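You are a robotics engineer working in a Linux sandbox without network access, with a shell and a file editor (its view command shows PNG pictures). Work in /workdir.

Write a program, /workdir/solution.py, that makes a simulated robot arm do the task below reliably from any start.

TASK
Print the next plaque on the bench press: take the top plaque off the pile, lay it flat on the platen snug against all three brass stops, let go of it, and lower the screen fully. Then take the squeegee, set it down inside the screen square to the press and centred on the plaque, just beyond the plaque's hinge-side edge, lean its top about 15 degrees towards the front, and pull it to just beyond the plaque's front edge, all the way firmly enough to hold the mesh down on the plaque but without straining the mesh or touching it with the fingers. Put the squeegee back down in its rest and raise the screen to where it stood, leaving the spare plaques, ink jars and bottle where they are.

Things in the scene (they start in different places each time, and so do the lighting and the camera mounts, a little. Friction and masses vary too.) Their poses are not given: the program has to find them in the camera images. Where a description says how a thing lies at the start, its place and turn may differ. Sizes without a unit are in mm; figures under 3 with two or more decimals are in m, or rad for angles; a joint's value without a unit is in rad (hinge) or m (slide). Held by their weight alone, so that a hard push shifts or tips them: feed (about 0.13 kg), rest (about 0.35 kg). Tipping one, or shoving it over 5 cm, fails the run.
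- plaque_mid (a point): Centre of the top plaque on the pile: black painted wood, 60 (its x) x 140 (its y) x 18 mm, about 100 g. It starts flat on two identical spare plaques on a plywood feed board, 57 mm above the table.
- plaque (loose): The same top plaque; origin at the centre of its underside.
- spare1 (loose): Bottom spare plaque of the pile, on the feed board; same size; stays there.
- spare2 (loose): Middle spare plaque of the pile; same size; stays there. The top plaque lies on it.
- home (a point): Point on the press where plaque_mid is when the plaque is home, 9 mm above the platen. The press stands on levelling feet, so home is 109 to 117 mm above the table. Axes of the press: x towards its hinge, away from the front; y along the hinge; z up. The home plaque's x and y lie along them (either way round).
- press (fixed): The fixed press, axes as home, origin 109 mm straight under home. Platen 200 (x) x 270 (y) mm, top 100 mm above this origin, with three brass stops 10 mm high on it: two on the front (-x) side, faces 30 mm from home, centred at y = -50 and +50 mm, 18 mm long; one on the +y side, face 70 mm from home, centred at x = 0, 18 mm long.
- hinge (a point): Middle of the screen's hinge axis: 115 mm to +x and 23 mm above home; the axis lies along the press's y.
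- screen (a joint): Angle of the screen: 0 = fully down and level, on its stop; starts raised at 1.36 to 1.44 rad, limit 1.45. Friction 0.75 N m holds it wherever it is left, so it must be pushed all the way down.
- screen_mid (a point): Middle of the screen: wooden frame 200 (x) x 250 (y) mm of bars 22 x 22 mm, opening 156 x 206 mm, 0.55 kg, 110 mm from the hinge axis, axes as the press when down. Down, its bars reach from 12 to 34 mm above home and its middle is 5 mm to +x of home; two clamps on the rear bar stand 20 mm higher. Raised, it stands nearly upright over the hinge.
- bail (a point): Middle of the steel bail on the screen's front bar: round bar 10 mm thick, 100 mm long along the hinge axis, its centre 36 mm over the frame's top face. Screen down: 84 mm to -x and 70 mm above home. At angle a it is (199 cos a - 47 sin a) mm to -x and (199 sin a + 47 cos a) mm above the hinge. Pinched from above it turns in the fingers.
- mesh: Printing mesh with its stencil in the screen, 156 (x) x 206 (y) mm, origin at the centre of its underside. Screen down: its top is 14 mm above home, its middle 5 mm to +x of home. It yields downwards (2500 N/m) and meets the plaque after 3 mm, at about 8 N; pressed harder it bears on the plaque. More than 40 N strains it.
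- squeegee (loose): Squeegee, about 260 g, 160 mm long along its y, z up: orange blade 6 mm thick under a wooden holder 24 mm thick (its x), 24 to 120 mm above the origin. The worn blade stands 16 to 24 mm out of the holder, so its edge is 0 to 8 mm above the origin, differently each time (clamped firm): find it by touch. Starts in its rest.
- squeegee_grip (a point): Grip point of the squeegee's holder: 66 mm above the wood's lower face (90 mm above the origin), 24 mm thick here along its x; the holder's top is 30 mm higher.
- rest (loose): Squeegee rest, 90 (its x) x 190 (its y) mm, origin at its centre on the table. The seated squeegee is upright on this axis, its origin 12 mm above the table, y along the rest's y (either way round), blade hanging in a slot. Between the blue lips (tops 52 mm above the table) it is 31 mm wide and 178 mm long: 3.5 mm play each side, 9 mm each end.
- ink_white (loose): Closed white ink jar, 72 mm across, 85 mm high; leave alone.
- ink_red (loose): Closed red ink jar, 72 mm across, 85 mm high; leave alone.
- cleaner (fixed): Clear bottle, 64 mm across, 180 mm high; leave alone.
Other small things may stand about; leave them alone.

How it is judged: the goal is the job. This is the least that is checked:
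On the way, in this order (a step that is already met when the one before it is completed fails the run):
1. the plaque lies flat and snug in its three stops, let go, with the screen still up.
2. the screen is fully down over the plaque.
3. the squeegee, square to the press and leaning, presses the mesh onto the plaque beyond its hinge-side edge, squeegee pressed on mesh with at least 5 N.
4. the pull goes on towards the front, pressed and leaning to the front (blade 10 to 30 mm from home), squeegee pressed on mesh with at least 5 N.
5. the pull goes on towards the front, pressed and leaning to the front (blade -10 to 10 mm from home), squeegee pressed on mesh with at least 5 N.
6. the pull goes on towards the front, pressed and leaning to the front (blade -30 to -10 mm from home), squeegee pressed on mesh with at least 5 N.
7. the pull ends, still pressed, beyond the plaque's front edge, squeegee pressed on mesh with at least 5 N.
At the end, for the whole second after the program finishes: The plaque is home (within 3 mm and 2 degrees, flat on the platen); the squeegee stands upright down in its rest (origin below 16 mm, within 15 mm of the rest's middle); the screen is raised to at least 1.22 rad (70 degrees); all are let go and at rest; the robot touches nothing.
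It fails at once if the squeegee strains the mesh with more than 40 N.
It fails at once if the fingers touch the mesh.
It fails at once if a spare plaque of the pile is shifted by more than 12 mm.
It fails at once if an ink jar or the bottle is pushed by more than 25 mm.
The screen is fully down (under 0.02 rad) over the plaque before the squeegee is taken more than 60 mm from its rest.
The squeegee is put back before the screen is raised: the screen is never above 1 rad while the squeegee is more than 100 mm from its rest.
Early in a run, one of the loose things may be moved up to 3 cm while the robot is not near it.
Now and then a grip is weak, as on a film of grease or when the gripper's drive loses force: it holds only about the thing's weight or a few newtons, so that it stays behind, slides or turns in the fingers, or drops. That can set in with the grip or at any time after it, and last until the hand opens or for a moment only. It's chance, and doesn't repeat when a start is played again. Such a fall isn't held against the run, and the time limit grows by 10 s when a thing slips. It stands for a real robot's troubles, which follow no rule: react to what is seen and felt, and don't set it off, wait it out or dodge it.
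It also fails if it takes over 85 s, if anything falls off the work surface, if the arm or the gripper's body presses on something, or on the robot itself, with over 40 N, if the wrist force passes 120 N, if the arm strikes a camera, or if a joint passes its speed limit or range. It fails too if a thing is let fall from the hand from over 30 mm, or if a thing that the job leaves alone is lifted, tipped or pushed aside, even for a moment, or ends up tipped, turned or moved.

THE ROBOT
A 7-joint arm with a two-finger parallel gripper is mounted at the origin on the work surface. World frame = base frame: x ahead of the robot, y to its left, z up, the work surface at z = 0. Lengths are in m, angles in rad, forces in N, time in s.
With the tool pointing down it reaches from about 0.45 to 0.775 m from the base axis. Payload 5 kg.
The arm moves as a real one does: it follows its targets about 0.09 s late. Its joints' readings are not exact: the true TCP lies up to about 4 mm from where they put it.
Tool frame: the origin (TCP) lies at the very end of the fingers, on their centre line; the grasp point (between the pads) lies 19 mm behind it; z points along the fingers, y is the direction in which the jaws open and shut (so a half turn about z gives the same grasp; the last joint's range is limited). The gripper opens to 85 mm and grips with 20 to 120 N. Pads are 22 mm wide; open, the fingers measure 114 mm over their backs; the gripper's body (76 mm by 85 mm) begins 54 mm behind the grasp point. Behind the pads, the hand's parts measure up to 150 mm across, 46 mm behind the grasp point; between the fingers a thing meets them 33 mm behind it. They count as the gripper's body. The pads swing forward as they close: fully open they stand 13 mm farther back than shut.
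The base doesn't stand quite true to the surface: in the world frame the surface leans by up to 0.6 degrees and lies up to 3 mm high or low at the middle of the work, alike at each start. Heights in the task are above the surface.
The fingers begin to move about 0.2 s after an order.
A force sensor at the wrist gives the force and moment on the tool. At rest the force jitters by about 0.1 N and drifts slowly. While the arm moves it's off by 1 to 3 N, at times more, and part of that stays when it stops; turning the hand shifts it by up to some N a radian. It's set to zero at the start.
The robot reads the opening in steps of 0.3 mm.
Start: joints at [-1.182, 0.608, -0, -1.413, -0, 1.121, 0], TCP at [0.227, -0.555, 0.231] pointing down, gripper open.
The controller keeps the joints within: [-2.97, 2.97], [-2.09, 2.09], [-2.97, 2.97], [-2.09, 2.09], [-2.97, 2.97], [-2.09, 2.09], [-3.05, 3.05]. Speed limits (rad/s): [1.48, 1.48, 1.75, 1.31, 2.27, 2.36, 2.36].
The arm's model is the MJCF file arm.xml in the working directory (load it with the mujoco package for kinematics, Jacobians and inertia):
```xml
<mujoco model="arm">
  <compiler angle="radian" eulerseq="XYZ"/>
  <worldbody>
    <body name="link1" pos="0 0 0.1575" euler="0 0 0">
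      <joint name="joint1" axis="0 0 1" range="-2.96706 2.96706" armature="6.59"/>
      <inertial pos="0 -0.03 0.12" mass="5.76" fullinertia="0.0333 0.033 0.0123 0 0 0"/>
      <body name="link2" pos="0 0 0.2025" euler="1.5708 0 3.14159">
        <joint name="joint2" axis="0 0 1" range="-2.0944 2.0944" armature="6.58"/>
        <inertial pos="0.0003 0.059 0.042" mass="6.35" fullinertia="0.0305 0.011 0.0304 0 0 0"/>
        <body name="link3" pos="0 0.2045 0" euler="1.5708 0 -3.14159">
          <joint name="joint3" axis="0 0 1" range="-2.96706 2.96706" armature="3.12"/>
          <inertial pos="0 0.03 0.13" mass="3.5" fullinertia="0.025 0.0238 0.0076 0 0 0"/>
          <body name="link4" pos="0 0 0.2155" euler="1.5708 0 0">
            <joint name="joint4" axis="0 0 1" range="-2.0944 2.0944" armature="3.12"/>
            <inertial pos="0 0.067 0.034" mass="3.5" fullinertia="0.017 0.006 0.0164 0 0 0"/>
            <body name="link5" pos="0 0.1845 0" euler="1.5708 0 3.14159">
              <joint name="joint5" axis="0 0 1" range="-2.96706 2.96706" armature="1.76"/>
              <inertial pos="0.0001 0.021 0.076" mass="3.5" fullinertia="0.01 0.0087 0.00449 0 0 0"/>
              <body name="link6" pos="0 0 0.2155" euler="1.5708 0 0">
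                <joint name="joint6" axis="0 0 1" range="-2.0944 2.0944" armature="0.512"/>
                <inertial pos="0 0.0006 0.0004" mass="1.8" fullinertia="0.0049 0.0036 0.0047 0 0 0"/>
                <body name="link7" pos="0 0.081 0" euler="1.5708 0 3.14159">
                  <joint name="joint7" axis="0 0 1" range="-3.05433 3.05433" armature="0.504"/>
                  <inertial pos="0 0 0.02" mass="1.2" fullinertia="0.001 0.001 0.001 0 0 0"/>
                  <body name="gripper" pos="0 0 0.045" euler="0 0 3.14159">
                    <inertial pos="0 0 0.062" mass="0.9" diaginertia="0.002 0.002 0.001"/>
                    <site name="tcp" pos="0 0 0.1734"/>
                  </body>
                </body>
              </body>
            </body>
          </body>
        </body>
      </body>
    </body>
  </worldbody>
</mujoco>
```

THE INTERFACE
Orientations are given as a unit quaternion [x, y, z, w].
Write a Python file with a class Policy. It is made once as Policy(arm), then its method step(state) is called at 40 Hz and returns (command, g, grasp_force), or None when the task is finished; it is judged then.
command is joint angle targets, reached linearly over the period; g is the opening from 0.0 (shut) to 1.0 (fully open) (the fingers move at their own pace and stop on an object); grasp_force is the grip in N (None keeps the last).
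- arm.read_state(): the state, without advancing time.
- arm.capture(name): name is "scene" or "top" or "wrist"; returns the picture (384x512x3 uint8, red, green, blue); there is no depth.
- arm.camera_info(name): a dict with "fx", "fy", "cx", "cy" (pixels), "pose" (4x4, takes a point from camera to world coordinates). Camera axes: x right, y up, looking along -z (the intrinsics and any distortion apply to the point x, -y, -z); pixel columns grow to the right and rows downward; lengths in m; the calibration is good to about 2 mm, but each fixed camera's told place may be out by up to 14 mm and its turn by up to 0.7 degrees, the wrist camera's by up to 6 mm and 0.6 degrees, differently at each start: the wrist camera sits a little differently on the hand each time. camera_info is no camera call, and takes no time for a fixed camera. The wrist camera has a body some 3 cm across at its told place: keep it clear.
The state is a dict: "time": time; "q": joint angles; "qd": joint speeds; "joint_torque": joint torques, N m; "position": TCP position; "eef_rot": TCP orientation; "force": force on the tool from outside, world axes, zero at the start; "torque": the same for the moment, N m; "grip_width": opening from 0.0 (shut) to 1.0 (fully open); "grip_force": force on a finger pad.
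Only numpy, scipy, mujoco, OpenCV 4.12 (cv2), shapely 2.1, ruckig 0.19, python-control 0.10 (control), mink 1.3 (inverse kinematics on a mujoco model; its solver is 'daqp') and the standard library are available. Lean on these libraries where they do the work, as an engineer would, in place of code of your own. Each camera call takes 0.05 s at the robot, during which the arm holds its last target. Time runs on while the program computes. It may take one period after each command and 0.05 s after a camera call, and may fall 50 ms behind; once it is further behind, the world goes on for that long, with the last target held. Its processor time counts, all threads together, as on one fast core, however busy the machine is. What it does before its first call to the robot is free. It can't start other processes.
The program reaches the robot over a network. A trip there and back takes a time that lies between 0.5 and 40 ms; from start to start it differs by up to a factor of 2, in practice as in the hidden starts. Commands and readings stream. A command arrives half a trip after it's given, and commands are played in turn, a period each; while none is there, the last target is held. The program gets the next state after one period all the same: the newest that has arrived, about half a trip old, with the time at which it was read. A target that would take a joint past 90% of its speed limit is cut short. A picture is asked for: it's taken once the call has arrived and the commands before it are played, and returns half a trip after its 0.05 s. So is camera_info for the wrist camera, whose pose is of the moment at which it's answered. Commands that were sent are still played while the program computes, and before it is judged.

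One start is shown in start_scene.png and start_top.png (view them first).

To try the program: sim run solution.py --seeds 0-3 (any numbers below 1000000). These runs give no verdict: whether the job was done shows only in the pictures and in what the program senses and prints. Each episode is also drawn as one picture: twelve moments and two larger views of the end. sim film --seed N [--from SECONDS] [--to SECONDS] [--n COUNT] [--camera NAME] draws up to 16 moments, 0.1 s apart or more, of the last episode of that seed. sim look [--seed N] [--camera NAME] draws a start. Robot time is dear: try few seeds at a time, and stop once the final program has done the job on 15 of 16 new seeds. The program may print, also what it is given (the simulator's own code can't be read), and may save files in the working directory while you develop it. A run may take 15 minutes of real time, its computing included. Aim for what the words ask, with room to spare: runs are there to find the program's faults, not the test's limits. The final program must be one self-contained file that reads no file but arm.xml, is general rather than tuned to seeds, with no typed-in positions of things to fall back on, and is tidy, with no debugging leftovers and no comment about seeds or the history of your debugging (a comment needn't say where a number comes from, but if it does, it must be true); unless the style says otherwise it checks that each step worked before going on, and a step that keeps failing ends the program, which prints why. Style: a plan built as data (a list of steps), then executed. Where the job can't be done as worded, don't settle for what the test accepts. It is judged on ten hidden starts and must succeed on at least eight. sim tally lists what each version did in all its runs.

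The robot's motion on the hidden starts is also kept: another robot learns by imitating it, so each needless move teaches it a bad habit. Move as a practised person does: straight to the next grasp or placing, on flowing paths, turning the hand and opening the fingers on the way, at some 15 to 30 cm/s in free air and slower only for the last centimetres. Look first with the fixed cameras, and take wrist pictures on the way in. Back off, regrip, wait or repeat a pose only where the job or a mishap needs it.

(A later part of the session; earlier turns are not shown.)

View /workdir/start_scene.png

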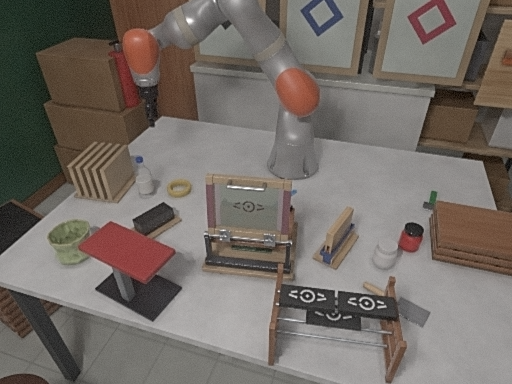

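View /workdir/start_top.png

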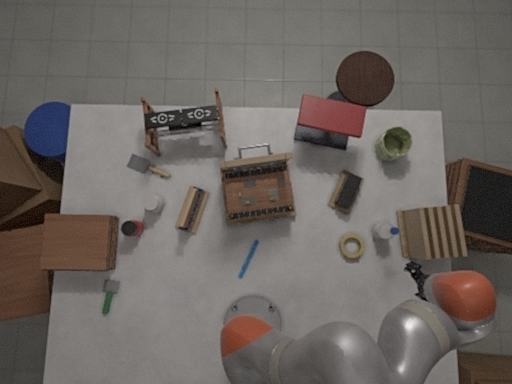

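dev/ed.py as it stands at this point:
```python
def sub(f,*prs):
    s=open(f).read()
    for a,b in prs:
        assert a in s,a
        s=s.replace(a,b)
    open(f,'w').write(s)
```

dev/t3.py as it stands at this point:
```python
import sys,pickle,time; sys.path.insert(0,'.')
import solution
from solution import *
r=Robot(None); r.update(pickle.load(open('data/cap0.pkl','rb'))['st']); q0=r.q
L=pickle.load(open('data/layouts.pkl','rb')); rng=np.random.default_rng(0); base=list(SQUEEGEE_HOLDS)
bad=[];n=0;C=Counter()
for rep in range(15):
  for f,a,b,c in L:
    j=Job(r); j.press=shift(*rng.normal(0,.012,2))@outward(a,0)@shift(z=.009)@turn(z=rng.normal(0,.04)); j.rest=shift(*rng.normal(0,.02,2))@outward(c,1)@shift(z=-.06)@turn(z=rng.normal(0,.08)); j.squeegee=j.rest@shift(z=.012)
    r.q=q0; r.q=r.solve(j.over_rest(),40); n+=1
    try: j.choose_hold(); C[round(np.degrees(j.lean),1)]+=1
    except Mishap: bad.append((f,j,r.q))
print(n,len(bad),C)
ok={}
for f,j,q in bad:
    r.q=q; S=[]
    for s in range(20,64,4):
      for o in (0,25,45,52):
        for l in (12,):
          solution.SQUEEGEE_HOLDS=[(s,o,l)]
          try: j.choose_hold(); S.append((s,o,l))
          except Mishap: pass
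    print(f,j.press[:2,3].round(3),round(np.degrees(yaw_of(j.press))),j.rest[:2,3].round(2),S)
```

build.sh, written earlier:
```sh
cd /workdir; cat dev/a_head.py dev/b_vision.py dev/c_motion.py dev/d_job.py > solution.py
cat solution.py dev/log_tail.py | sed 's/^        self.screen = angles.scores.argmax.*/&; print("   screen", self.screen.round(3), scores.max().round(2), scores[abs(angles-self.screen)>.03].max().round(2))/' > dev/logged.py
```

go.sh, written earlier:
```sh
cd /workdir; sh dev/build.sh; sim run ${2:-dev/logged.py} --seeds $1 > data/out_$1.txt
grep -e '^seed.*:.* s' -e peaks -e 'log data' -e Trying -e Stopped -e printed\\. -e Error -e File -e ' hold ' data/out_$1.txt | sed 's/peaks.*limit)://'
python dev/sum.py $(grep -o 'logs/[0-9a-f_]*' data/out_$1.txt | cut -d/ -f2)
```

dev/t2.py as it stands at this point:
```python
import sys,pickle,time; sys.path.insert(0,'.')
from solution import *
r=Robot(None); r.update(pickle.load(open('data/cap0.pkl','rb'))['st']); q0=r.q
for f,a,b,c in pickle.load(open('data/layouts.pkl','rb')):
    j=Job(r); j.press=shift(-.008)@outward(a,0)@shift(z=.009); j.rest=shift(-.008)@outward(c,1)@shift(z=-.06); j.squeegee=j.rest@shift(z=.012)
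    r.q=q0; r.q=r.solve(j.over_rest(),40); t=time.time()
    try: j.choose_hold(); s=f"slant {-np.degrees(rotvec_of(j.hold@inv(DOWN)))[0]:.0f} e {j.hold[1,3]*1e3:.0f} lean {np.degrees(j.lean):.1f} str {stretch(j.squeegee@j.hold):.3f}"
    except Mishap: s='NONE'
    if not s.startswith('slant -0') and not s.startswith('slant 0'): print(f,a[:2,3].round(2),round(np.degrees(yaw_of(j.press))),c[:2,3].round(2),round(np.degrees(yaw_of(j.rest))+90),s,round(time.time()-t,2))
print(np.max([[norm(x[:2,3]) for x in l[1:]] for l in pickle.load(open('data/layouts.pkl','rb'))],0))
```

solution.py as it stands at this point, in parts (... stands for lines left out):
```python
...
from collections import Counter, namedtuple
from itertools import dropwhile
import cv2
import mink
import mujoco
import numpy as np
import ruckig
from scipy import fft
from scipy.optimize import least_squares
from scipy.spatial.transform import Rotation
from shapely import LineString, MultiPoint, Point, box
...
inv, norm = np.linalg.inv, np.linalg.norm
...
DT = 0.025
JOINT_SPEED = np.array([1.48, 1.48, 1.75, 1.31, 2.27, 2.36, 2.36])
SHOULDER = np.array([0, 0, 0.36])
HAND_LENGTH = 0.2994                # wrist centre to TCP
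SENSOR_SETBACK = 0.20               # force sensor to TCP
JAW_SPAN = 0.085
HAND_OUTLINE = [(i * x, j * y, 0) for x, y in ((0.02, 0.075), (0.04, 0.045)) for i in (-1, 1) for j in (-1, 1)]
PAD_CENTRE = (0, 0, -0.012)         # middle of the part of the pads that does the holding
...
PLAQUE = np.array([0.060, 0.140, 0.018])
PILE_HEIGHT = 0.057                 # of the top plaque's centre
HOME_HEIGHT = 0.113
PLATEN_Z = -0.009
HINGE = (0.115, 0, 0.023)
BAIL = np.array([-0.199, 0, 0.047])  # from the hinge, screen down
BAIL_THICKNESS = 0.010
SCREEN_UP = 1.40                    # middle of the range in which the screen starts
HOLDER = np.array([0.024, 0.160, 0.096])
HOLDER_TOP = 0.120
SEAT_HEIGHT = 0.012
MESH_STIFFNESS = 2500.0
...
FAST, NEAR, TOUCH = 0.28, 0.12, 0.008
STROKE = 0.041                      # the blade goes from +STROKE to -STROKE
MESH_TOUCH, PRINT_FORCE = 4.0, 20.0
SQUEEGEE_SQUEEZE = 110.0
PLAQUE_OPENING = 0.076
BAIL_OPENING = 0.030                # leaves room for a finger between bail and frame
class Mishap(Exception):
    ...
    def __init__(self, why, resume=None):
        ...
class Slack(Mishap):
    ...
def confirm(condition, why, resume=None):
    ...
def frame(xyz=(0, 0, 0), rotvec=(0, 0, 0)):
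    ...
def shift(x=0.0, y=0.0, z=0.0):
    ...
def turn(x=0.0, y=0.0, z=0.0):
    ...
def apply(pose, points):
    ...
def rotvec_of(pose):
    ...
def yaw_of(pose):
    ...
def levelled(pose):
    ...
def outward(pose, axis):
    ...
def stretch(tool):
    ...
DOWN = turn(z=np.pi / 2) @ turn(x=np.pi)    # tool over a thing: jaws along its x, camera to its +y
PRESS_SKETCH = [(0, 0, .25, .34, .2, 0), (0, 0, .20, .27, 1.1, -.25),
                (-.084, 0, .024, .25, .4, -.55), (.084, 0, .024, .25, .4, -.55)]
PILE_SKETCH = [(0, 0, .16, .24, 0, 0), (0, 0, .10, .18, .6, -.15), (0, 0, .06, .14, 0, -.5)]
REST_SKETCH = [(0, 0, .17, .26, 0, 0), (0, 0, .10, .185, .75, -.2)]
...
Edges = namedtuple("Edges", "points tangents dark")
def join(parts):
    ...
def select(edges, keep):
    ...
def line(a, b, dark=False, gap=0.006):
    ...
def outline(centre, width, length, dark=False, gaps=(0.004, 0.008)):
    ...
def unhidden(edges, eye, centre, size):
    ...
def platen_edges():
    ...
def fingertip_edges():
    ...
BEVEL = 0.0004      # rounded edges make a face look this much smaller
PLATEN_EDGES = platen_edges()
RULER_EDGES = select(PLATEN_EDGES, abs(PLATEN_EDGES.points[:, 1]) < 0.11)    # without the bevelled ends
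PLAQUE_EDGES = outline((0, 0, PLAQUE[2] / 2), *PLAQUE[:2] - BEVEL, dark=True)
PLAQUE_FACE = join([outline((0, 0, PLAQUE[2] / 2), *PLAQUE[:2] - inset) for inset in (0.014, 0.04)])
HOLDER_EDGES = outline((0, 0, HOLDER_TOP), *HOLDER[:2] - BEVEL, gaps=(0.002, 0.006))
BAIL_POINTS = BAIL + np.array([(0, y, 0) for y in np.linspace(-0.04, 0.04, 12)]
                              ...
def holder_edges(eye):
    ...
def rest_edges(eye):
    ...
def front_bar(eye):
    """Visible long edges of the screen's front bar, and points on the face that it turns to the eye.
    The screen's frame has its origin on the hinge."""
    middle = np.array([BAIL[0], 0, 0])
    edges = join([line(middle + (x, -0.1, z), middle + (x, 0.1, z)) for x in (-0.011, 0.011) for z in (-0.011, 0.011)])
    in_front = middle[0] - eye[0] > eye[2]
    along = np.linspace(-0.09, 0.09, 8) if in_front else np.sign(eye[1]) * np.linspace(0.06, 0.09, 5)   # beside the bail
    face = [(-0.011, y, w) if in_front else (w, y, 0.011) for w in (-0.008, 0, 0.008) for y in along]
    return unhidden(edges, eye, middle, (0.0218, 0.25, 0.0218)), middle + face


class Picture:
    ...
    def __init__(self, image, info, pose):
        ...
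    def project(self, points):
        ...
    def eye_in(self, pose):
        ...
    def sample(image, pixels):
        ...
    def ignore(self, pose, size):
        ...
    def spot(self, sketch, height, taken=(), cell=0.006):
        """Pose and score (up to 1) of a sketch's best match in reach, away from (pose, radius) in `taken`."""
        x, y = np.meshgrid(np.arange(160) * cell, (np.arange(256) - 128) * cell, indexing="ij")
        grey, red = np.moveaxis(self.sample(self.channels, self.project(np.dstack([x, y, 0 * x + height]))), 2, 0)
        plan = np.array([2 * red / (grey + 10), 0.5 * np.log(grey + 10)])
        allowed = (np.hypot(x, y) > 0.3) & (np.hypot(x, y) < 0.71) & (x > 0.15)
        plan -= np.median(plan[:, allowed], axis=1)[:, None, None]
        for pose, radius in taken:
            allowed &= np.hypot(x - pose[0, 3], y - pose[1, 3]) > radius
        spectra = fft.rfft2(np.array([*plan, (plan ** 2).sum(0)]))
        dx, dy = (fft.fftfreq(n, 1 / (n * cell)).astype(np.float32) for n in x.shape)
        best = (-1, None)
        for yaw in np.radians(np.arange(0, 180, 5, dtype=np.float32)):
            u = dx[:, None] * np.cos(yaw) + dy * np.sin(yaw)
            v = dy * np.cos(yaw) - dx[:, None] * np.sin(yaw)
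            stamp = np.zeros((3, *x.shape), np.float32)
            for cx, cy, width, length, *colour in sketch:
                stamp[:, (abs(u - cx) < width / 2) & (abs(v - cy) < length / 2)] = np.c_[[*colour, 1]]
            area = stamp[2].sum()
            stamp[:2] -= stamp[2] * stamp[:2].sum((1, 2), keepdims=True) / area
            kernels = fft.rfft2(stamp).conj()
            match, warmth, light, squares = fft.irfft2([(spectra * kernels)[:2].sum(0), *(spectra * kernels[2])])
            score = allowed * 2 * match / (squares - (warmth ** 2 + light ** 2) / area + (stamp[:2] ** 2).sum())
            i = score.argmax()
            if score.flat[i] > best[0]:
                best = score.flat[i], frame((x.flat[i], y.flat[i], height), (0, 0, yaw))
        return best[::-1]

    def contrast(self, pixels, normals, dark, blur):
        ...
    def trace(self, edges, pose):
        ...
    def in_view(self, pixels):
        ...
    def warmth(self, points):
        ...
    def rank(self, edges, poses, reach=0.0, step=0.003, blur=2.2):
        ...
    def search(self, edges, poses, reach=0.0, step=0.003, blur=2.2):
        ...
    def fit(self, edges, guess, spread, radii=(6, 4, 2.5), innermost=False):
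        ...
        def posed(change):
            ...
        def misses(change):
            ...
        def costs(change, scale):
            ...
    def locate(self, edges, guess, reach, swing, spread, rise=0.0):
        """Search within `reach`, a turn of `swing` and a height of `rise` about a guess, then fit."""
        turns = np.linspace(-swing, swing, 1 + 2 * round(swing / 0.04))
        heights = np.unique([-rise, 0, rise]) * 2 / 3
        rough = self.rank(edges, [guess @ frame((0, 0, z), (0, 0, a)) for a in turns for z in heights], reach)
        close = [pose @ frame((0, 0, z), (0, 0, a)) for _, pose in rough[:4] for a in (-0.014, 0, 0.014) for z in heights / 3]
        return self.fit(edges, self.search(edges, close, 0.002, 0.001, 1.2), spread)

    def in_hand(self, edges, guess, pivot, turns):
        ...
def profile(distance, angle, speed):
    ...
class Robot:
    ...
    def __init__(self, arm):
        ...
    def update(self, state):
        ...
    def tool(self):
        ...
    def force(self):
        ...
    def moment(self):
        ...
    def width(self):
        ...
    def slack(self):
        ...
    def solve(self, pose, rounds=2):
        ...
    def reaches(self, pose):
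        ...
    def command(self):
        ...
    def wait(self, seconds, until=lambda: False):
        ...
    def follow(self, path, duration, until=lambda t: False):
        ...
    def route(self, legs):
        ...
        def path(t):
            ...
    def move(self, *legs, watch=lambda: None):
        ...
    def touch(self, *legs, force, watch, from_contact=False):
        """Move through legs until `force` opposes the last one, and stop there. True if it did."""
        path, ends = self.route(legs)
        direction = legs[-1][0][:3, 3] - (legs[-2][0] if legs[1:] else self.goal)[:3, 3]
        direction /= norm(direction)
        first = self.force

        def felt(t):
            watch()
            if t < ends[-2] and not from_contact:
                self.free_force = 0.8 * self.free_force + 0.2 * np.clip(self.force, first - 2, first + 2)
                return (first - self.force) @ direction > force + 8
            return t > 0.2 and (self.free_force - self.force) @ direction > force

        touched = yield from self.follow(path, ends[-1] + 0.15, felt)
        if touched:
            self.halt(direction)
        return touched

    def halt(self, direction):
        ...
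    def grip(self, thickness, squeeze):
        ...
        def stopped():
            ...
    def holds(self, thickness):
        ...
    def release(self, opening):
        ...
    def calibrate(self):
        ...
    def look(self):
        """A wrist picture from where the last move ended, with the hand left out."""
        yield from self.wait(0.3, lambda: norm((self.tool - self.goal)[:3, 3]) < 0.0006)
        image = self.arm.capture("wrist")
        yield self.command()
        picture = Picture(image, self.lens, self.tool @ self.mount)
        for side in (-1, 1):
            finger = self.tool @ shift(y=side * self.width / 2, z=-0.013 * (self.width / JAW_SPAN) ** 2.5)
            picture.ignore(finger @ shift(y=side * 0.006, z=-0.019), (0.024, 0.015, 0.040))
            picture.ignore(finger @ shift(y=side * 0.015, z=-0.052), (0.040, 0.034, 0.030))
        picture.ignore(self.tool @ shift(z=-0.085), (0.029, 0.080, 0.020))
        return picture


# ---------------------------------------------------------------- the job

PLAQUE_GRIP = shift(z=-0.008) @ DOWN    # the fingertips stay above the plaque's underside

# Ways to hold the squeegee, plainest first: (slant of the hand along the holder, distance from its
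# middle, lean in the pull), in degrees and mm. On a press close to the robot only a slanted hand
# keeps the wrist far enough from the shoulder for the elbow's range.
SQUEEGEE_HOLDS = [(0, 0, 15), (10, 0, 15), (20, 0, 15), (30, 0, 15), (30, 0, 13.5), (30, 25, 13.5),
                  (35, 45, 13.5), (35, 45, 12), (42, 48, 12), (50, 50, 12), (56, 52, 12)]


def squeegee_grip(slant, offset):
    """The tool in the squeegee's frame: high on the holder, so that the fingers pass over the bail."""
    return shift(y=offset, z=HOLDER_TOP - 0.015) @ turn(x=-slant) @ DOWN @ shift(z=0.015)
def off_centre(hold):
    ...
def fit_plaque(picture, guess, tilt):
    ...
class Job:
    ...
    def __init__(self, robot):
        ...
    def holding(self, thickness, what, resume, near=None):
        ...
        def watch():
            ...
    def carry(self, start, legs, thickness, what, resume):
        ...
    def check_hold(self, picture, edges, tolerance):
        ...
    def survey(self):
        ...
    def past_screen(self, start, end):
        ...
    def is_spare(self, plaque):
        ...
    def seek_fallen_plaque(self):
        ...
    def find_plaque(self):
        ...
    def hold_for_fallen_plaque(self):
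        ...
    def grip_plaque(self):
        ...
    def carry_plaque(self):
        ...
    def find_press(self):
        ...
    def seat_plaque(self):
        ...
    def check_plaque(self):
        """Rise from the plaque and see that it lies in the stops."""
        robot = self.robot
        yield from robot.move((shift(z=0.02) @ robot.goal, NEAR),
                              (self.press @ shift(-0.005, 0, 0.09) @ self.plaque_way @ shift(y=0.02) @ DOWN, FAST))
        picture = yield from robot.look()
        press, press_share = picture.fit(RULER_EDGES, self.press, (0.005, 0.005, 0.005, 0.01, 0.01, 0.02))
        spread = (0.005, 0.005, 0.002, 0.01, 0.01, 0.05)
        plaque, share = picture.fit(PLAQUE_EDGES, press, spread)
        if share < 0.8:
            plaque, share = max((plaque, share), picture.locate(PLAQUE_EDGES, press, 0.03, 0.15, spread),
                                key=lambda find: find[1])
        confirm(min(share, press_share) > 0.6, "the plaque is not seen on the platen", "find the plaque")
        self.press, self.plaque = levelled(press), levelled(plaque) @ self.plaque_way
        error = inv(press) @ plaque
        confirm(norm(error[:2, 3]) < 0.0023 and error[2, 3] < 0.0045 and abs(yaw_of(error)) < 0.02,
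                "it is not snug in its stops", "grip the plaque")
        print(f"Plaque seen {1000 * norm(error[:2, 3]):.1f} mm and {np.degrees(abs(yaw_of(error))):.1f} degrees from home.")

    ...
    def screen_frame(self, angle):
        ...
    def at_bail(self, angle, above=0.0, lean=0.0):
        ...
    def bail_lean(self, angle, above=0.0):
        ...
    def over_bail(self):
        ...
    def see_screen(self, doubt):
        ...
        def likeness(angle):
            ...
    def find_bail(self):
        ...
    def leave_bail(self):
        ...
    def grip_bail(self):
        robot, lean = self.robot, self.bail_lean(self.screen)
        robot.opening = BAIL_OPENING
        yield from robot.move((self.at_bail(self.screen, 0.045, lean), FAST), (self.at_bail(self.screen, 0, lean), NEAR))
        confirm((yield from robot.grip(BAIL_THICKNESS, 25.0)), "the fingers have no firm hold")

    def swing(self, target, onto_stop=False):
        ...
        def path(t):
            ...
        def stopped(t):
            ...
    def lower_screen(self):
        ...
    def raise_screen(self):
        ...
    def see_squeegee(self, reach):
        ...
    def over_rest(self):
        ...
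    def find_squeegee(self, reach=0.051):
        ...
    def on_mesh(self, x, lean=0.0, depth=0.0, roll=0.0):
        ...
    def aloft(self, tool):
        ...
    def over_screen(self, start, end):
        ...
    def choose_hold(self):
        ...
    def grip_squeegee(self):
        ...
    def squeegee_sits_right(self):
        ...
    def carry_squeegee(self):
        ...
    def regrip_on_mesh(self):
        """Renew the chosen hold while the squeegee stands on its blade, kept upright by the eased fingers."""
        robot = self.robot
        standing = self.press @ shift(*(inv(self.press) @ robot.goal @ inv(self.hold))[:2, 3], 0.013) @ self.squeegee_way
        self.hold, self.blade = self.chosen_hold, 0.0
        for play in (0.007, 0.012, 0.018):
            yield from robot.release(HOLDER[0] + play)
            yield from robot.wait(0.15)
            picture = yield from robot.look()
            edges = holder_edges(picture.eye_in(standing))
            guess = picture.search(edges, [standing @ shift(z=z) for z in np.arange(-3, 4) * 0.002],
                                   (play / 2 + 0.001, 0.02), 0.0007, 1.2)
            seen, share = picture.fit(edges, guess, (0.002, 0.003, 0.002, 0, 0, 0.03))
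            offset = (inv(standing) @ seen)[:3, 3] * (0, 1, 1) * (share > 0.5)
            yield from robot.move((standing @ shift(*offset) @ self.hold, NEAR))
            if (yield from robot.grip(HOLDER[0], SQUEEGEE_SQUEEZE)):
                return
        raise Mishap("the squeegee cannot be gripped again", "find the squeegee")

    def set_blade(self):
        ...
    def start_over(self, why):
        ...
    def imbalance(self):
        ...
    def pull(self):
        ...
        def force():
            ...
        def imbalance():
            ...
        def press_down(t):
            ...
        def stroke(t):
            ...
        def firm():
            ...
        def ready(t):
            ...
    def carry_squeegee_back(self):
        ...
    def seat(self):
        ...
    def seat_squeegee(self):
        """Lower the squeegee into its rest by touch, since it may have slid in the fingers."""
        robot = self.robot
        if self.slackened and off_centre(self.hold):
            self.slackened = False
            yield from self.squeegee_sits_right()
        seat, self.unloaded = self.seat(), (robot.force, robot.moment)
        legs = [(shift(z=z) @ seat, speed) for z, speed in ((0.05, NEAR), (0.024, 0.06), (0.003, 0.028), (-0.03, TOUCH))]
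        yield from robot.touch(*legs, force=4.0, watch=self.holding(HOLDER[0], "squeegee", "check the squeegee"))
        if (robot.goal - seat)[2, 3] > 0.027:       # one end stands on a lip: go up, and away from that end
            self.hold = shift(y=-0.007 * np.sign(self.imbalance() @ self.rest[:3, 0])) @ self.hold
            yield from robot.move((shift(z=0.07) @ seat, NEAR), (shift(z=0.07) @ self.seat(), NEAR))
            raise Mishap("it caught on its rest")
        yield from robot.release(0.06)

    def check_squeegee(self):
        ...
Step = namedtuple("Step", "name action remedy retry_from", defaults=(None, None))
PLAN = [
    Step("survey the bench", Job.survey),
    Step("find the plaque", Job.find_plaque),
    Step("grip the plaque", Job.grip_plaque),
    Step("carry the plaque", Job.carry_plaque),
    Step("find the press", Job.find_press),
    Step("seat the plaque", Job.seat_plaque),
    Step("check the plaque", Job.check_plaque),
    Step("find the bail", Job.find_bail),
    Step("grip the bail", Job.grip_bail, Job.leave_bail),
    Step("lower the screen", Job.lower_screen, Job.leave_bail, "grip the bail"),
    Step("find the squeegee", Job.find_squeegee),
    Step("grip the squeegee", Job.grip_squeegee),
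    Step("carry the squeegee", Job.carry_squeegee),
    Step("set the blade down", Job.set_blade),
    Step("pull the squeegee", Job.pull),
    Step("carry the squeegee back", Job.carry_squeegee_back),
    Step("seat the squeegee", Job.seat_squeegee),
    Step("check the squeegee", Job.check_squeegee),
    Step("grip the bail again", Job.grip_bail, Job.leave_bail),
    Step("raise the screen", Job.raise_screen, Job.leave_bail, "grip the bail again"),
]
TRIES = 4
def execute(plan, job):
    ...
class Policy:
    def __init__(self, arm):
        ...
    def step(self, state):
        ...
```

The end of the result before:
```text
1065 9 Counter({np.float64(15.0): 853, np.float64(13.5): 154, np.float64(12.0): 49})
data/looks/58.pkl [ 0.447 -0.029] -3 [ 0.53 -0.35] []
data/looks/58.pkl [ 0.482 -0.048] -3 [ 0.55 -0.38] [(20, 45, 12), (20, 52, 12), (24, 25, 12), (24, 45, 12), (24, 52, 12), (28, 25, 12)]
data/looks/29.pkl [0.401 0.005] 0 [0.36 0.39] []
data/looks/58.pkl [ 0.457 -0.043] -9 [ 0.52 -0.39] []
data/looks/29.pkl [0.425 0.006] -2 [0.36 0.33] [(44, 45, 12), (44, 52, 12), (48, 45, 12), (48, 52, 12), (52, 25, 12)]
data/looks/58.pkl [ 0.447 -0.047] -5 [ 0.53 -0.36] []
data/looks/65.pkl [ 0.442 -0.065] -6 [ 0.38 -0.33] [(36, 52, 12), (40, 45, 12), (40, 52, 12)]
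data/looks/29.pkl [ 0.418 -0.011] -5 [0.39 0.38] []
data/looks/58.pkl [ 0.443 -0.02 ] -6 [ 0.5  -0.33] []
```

```bash
cd /workdir; cat > /tmp/e.py <<'E'
import sys; sys.path.insert(0,'dev')
from ed import sub
sub('dev/d_job.py',
("(35, 45, 13.5), (35, 45, 12), (42, 48, 12), (50, 50, 12), (56, 52, 12)]",
 "(35, 45, 13.5), *((slant, 48, lean) for lean in (13.5, 12) for slant in range(22, 52, 2))]"),
('''        print(f"Plaque seen {1000 * norm(error[:2, 3]):.1f} mm and {np.degrees(abs(yaw_of(error))):.1f} degrees from home.")''',
 '''        print(f"Plaque seen {1000 * gap:.1f} mm and {np.degrees(skew):.1f} degrees from home.")'''),
('''        confirm(norm(error[:2, 3]) < 0.0023 and error[2, 3] < 0.0045 and abs(yaw_of(error)) < 0.02,
                "it is not snug in its stops", "grip the plaque")''',
'''        gap, skew = norm(error[:2, 3]), abs(yaw_of(error))
        confirm(gap < 0.0023 and error[2, 3] < 0.0045 and skew < 0.02, "it is not snug in its stops", "grip the plaque")'''),
('''        yield from robot.move((self.at_bail(self.screen, 0.045, lean), FAST), (self.at_bail(self.screen, 0, lean), NEAR))''',
'''        yield from robot.move((self.at_bail(self.screen, 0.045, lean), FAST),
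                              (self.at_bail(self.screen, 0, lean), NEAR))'''),
('''        legs = [(shift(z=z) @ seat, speed) for z, speed in ((0.05, NEAR), (0.024, 0.06), (0.003, 0.028), (-0.03, TOUCH))]''',
'''        descent = (0.05, NEAR), (0.024, 0.06), (0.003, 0.028), (-0.03, TOUCH)
        legs = [(shift(z=z) @ seat, speed) for z, speed in descent]'''),
('''        standing = self.press @ shift(*(inv(self.press) @ robot.goal @ inv(self.hold))[:2, 3], 0.013) @ self.squeegee_way''',
'''        x, y = (inv(self.press) @ robot.goal @ inv(self.hold))[:2, 3]
        standing = self.press @ shift(x, y, 0.013) @ self.squeegee_way'''),
)
sub('dev/b_vision.py',
('''    along = np.linspace(-0.09, 0.09, 8) if in_front else np.sign(eye[1]) * np.linspace(0.06, 0.09, 5)   # beside the bail''',
'''    beside_bail = np.sign(eye[1]) * np.linspace(0.06, 0.09, 5)
    along = np.linspace(-0.09, 0.09, 8) if in_front else beside_bail'''),
('''        close = [pose @ frame((0, 0, z), (0, 0, a)) for _, pose in rough[:4] for a in (-0.014, 0, 0.014) for z in heights / 3]''',
'''        close = [pose @ frame((0, 0, z), (0, 0, a))
                 for _, pose in rough[:4] for a in (-0.014, 0, 0.014) for z in heights / 3]'''),
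('''        allowed = (np.hypot(x, y) > 0.3) & (np.hypot(x, y) < 0.71) & (x > 0.15)
''','''        distance = np.hypot(x, y)
        allowed = (distance > 0.3) & (distance < 0.72) & (x > 0.15)
        far = 2 * np.maximum(distance - 0.66, 0)        # at the edge of reach a match is more likely clutter
'''),
('''            score = allowed * 2 * match / (squares - (warmth ** 2 + light ** 2) / area + (stamp[:2] ** 2).sum())''',
'''            score = allowed * 2 * match / (squares - (warmth ** 2 + light ** 2) / area + (stamp[:2] ** 2).sum()) - far'''))
sub('dev/c_motion.py',
('''and stop there. True if it did."""''','''and stop there. True if it did.
        `from_contact`: the move starts against something, so the earlier free reading stays the reference."""'''))
E
python /tmp/e.py; sh dev/build.sh; awk 'length>120' solution.py; cp solution.py dev/vis.py; cp data/layouts.pkl data/layouts_old.pkl; python dev/t1.py > /tmp/t1.txt; python - <<'E'
import re,numpy as np,pickle
R=[];N=[]
for l in open('/tmp/t1.txt'):
    if l.startswith('data'): R.append([float(x) for x in re.search(r'\[(.*)\]',l)[1].split()]);N.append(l.split()[0])
R=np.array(R)
for i in (0,2,4):
    m=R[:,i]-R[:,i+1]; o=np.argsort(m)[:5]; print(R[:,i].min(),[(N[k][-7:],round(m[k],2)) for k in o])
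A=pickle.load(open('data/layouts.pkl','rb'));B=pickle.load(open('data/layouts_old.pkl','rb'))
print(np.max([[np.linalg.norm((x-y)[:3,3]) for x,y in zip(a[1:],b[1:])] for a,b in zip(A,B)],0))
E
python dev/t2.py | tail -40; python dev/t3.py
```

```text
0.54 [('ap3.pkl', np.float64(0.12)), ('/24.pkl', np.float64(0.14)), ('/71.pkl', np.float64(0.15)), ('/14.pkl', np.float64(0.16)), ('/44.pkl', np.float64(0.17))]
0.57 [('/15.pkl', np.float64(0.13)), ('/36.pkl', np.float64(0.14)), ('p10.pkl', np.float64(0.15)), ('/47.pkl', np.float64(0.15)), ('/24.pkl', np.float64(0.16))]
0.54 [('/20.pkl', np.float64(0.07)), ('/48.pkl', np.float64(0.14)), ('/69.pkl', np.float64(0.15)), ('/29.pkl', np.float64(0.16)), ('/54.pkl', np.float64(0.17))]
[0.         0.00848528 0.006     ]
data/cap3.pkl [ 0.54 -0.04] 5 [0.53 0.19] 5 slant -10 e 3 lean 15.0 str 0.512 0.0
data/cap8.pkl [0.51 0.04] 5 [ 0.44 -0.29] -10 slant 30 e -7 lean 13.5 str 0.653 0.01
data/cap9.pkl [ 0.53 -0.1 ] 5 [ 0.51 -0.39] -15 slant -10 e 3 lean 15.0 str 0.592 0.0
data/cap11.pkl [0.41 0.08] -10 [ 0.43 -0.32] 5 slant -30 e -18 lean 13.5 str 0.422 0.01
data/looks/12.pkl [0.5 0.1] -5 [0.49 0.32] 5 slant -20 e 5 lean 15.0 str 0.500 0.0
data/looks/14.pkl [0.53 0.01] 10 [ 0.5  -0.25] -15 slant -10 e 3 lean 15.0 str 0.509 0.0
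data/looks/15.pkl [0.52 0.01] -10 [ 0.55 -0.38] 15 slant -20 e 5 lean 15.0 str 0.605 0.01
data/looks/17.pkl [ 0.53 -0.03] -5 [ 0.53 -0.32] 5 slant -20 e 5 lean 15.0 str 0.540 0.0
data/looks/18.pkl [ 0.44 -0.05] -10 [ 0.4  -0.37] 10 slant -44 e -38 lean 13.5 str 0.443 0.01
data/looks/20.pkl [ 0.5  -0.02] 0 [ 0.53 -0.39] -10 slant -30 e -18 lean 13.5 str 0.507 0.01
data/looks/23.pkl [0.49 0.04] -10 [0.54 0.28] -5 slant -30 e 7 lean 15.0 str 0.489 0.01
data/looks/24.pkl [0.52 0.1 ] 0 [0.38 0.4 ] -5 slant -10 e 3 lean 15.0 str 0.518 0.0
data/looks/27.pkl [0.48 0.09] -5 [0.49 0.36] -10 slant -30 e 7 lean 15.0 str 0.516 0.01
data/looks/29.pkl [ 0.43 -0.01] -5 [0.38 0.34] 5 slant 46 e 37 lean 13.5 str 0.719 0.01
data/looks/32.pkl [ 0.5  -0.02] -5 [ 0.43 -0.29] 0 slant 30 e 18 lean 13.5 str 0.652 0.01
data/looks/34.pkl [0.46 0.06] 5 [ 0.57 -0.29] 10 slant -38 e -39 lean 13.5 str 0.478 0.01
data/looks/37.pkl [0.48 0.07] 5 [0.38 0.39] -5 slant -30 e -18 lean 13.5 str 0.453 0.01
data/looks/38.pkl [ 0.5  -0.13] 5 [ 0.36 -0.35] -15 slant -10 e 3 lean 15.0 str 0.454 0.0
data/looks/39.pkl [ 0.46 -0.08] -5 [ 0.54 -0.33] 5 slant -35 e -36 lean 13.5 str 0.476 0.01
data/looks/41.pkl [0.48 0.08] 5 [ 0.44 -0.2 ] 15 slant 30 e 18 lean 13.5 str 0.613 0.01
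data/looks/43.pkl [ 0.52 -0.07] 5 [0.57 0.23] 10 slant -10 e 3 lean 15.0 str 0.560 0.0
data/looks/44.pkl [ 0.48 -0.04] 10 [0.36 0.38] -5 slant -30 e 7 lean 15.0 str 0.443 0.01
data/looks/46.pkl [ 0.49 -0.01] 5 [0.6  0.26] 0 slant -30 e 7 lean 13.5 str 0.519 0.01
data/looks/47.pkl [ 0.51 -0.01] -10 [0.46 0.39] 10 slant -20 e 5 lean 15.0 str 0.518 0.0
data/looks/49.pkl [0.5  0.06] 5 [0.4  0.36] 5 slant -30 e 7 lean 13.5 str 0.426 0.01
data/looks/52.pkl [0.46 0.02] -10 [0.49 0.3 ] 0 slant -30 e -18 lean 13.5 str 0.436 0.01
data/looks/54.pkl [0.48 0.01] 0 [ 0.5  -0.28] 10 slant -35 e -36 lean 13.5 str 0.431 0.01
data/looks/58.pkl [ 0.46 -0.04] -5 [ 0.53 -0.36] -10 slant -42 e -38 lean 13.5 str 0.429 0.01
data/looks/60.pkl [0.52 0.02] 10 [0.4  0.28] -15 slant -20 e 5 lean 15.0 str 0.422 0.0
data/looks/61.pkl [0.53 0.02] 5 [ 0.38 -0.23] 5 slant 20 e -5 lean 15.0 str 0.519 0.0
data/looks/65.pkl [ 0.46 -0.07] -5 [ 0.36 -0.29] -15 slant 35 e 36 lean 13.5 str 0.653 0.01
data/looks/66.pkl [ 0.49 -0.05] 5 [ 0.4  -0.34] 0 slant -30 e 7 lean 15.0 str 0.421 0.01
data/looks/67.pkl [ 0.46 -0.04] -5 [0.4  0.23] -20 slant 40 e 38 lean 13.5 str 0.625 0.01
data/looks/70.pkl [ 0.45 -0.04] 10 [0.59 0.26] -10 slant -30 e -18 lean 13.5 str 0.510 0.01
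[0.59475709 0.67563304 0.67736253]
1065 7 Counter({np.float64(15.0): 853, np.float64(13.5): 203, np.float64(12.0): 2})
data/looks/18.pkl [ 0.407 -0.058] -8 [ 0.39 -0.4 ] [(52, 52, 12), (56, 45, 12), (56, 52, 12), (60, 25, 12), (60, 45, 12), (60, 52, 12)]
data/looks/58.pkl [ 0.447 -0.029] -3 [ 0.53 -0.35] []
data/looks/29.pkl [0.401 0.005] 0 [0.36 0.39] []
data/looks/58.pkl [ 0.457 -0.043] -9 [ 0.52 -0.39] []
data/looks/58.pkl [ 0.447 -0.047] -5 [ 0.53 -0.36] []
data/looks/29.pkl [ 0.418 -0.011] -5 [0.39 0.38] []
data/looks/58.pkl [ 0.443 -0.02 ] -6 [ 0.5  -0.33] []
```

```bash
cd /workdir; sed -i 's/range(22, 52, 2)/range(22, 58, 2)/' dev/d_job.py; sh dev/build.sh; python -m pyflakes solution.py; python dev/t3.py | head -1; sim run solution.py --seeds 200-203 | tee data/final_200.txt
```

```text
1065 6 Counter({np.float64(15.0): 853, np.float64(13.5): 204, np.float64(12.0): 2})
seed 200: ran (41.53 s, 0.42 s of it while the program computed)
  peaks (forces smoothed over 0.04 s; joint_speed as a share of its limit): {'wrist_N': 38.11, 'joint_speed': 0.73}
  printed:
    Plaque seen 1.0 mm and 0.3 degrees from home.
    Pulled with 16 to 24 N, leaning 15.0 degrees.
    Screen raised to 1.38 rad; it stood at 1.38.
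    The plaque is printed.
seed 201: ran (43.68 s, 0.45 s of it while the program computed)
  peaks (forces smoothed over 0.04 s; joint_speed as a share of its limit): {'wrist_N': 26.99, 'joint_speed': 0.72}
  printed:
    Plaque seen 0.8 mm and 0.4 degrees from home.
    Pulled with 16 to 25 N, leaning 13.5 degrees.
    Screen raised to 1.36 rad; it stood at 1.36.
    The plaque is printed.
seed 202: ran (39.95 s, 0.42 s of it while the program computed)
  peaks (forces smoothed over 0.04 s; joint_speed as a share of its limit): {'wrist_N': 21.62, 'joint_speed': 0.73}
  printed:
    Plaque seen 1.9 mm and 0.3 degrees from home.
    Pulled with 15 to 24 N, leaning 15.0 degrees.
    Screen raised to 1.39 rad; it stood at 1.40.
    The plaque is printed.
seed 203: ran (50.0 s, 0.49 s of it while the program computed)
  peaks (forces smoothed over 0.04 s; joint_speed as a share of its limit): {'wrist_N': 23.65, 'joint_speed': 0.77}
  printed:
    Plaque seen 0.2 mm and 0.4 degrees from home.
    Trying again to carry the squeegee: the grip went slack.
    Pulled with 16 to 25 N, leaning 15.0 degrees.
    Screen raised to 1.40 rad; it stood at 1.40.
    The plaque is printed.
seed 200 drawn, picture: /workdir/pics/film_44_200.png
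seed 201 drawn, picture: /workdir/pics/film_44_201.png
seed 202 drawn, picture: /workdir/pics/film_44_202.png
seed 203 drawn, picture: /workdir/pics/film_44_203.png
4 run
```

View /workdir/pics/film_44_200.png

View /workdir/pics/film_44_202.png

View /workdir/pics/film_44_203.png

View /workdir/pics/film_44_201.png

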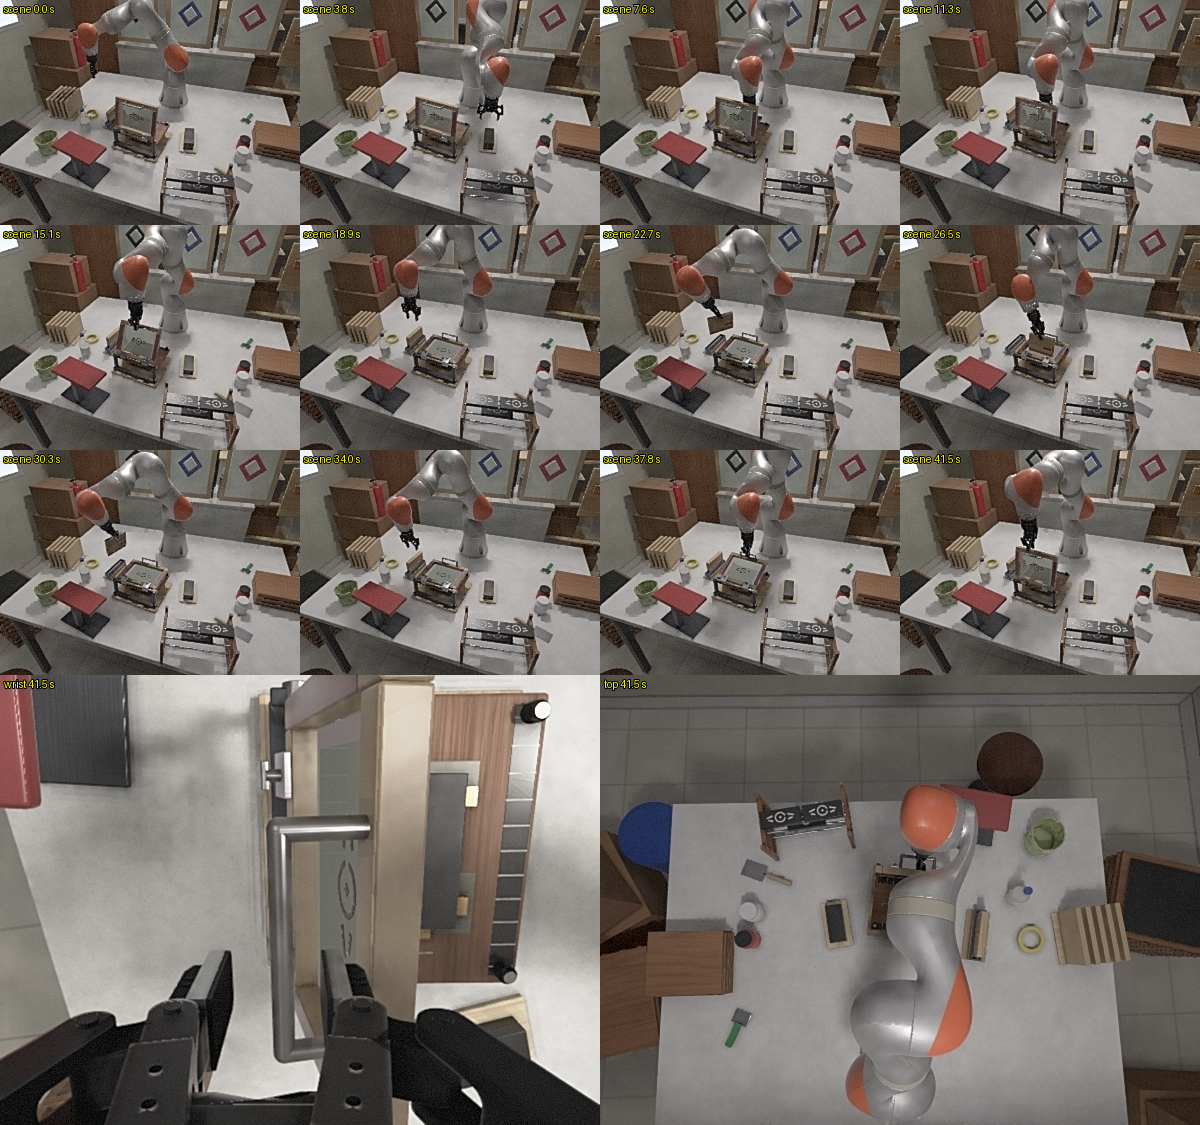

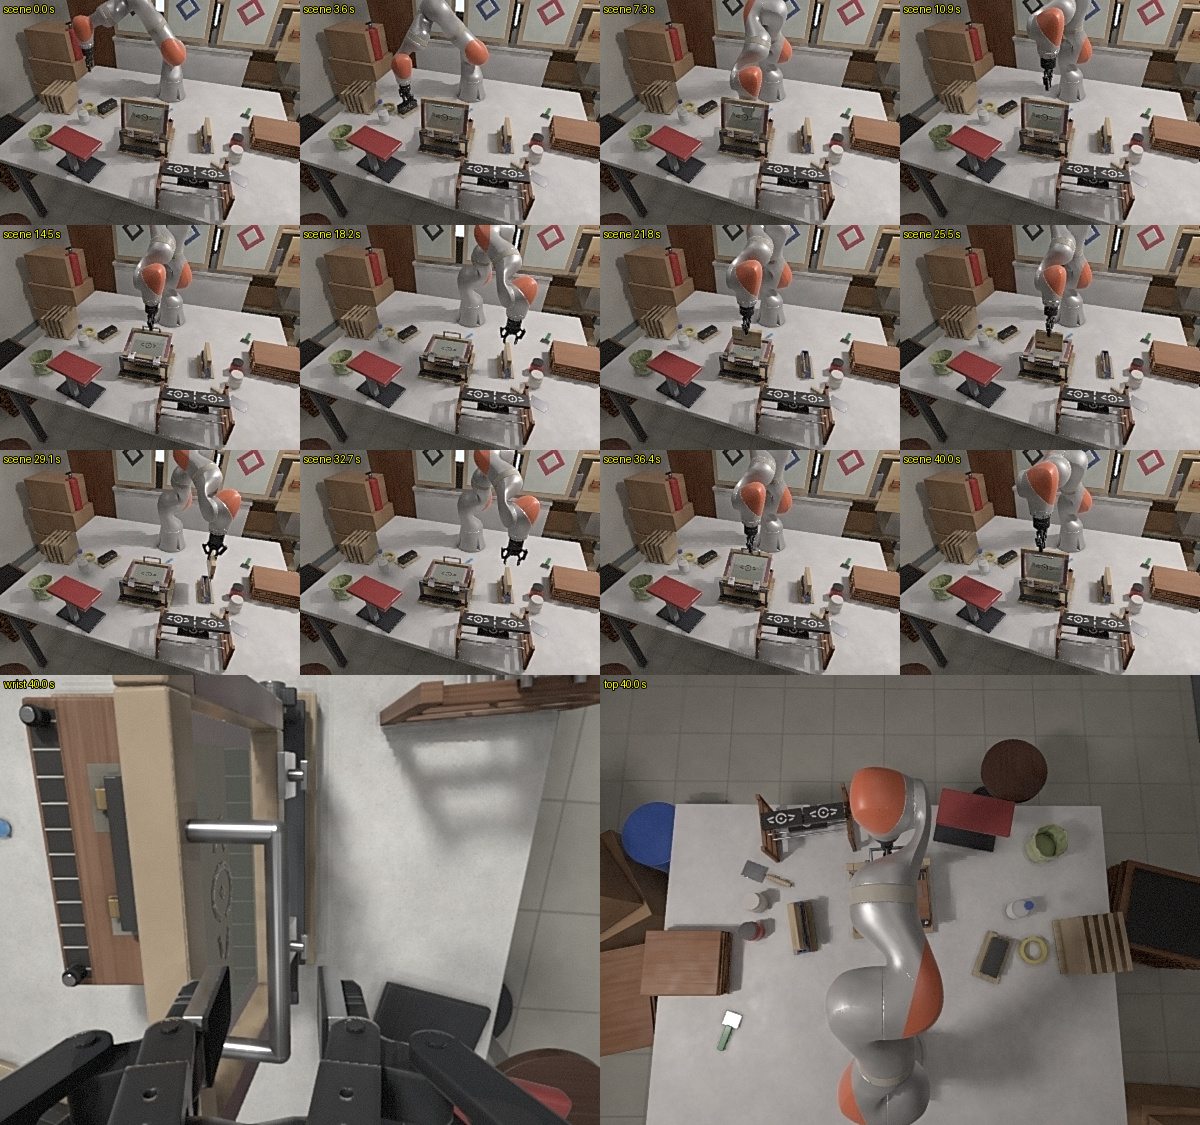

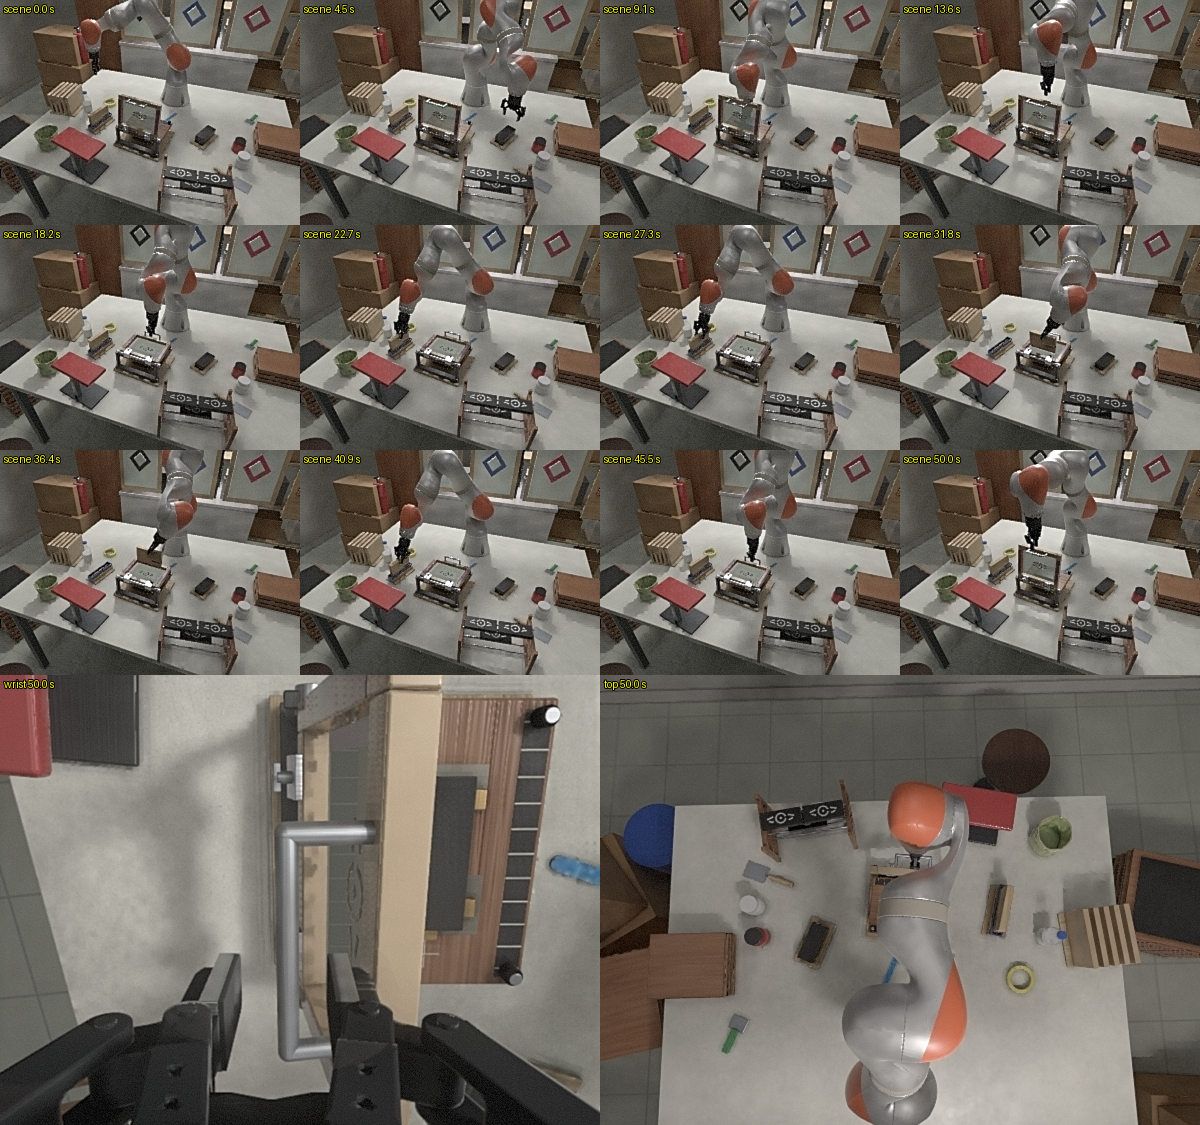

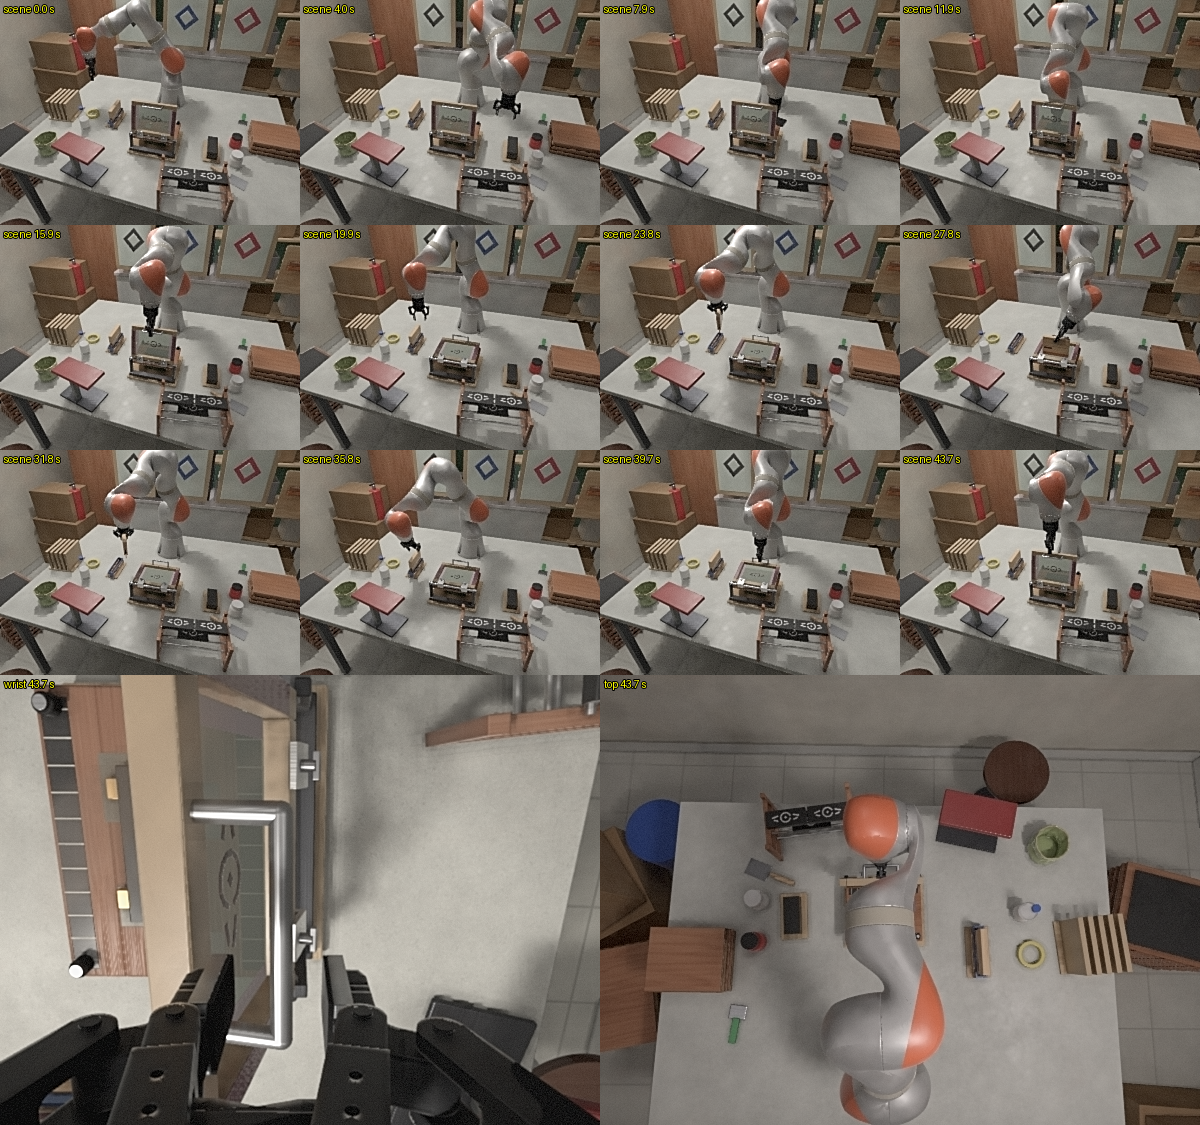

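```bash
cd /workdir; sh dev/go.sh 200; cat dev/sum.py
```

```text
seed 200: ran (47.14 s, 0.53 s of it while the program computed)
   {'wrist_N': 30.29, 'joint_speed': 0.73}
    log data/logs/26_65.pkl
    Trying again to carry the squeegee: the grip went slack.
    30.54 pull the squeegee w=22.5 scr=0.000 hold [ 0.  -7.5 92. ] [-30.  -0.  -0.] lean 15.0 blade 0.3
    The plaque is printed.
26_65 | lower the screen:38N | stroke 21..25N | grip the bail again:43N | plaque [0.5 0.9 1. ] -0.28 | sq [ 0.3  0.1 13.1] | q | 100 98 70 97 87 85 100 100 84 0 96 100 87 91 90 86 87 71 0
import sys,pickle; sys.path[:0]=['.','dev']
from solution import *
from show import load
np.set_printoptions(suppress=True,linewidth=200)
for n in sys.argv[1:]:
    L=load(n); G=lambda k:np.array([s[0][k] for s in L['st']]); t=G('time'); F=G('force'); P=apply(inv(L['press']),G('position'))*1e3
    st=L['steps']+[(99,'')]; out=[]
    for (a,name),(b,_) in zip(st,st[1:]):
        m=(t>=a)&(t<=b)
        if not m.any(): continue
        pk=norm(F[m],axis=1).max()
        if pk>30 or (pk>8 and name.startswith(('find the pl','find the bail'))): out.append(f'{name}:{pk:.0f}N')
        if name.startswith('pull'):
            k=m&(P[:,0]<P[m][-1,0]+76.5); out.append(f'stroke {F[k,2].min()+2.5:.0f}..{F[m,2].max()+2.5:.0f}N')
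    c=[p[6] for p in L['pics'] if p[0]=='check the plaque']
    if len(c)>1: e=inv(c[-2])@c[-1]; out.append(f'plaque {(e[:3,3]*1e3).round(1)} {np.degrees(yaw_of(e)):.2f}')
    c=[p[6] for p in L['pics'] if p[0]=='check the squeegee']
    if len(c)>1: e=inv(c[-2])@c[-1]; out.append(f'sq {(e[:3,3]*1e3).round(1)}')
    print(n,*out,'q',' '.join(f'{p[7]*100:.0f}' for p in L['pics']),sep=' | ')
```

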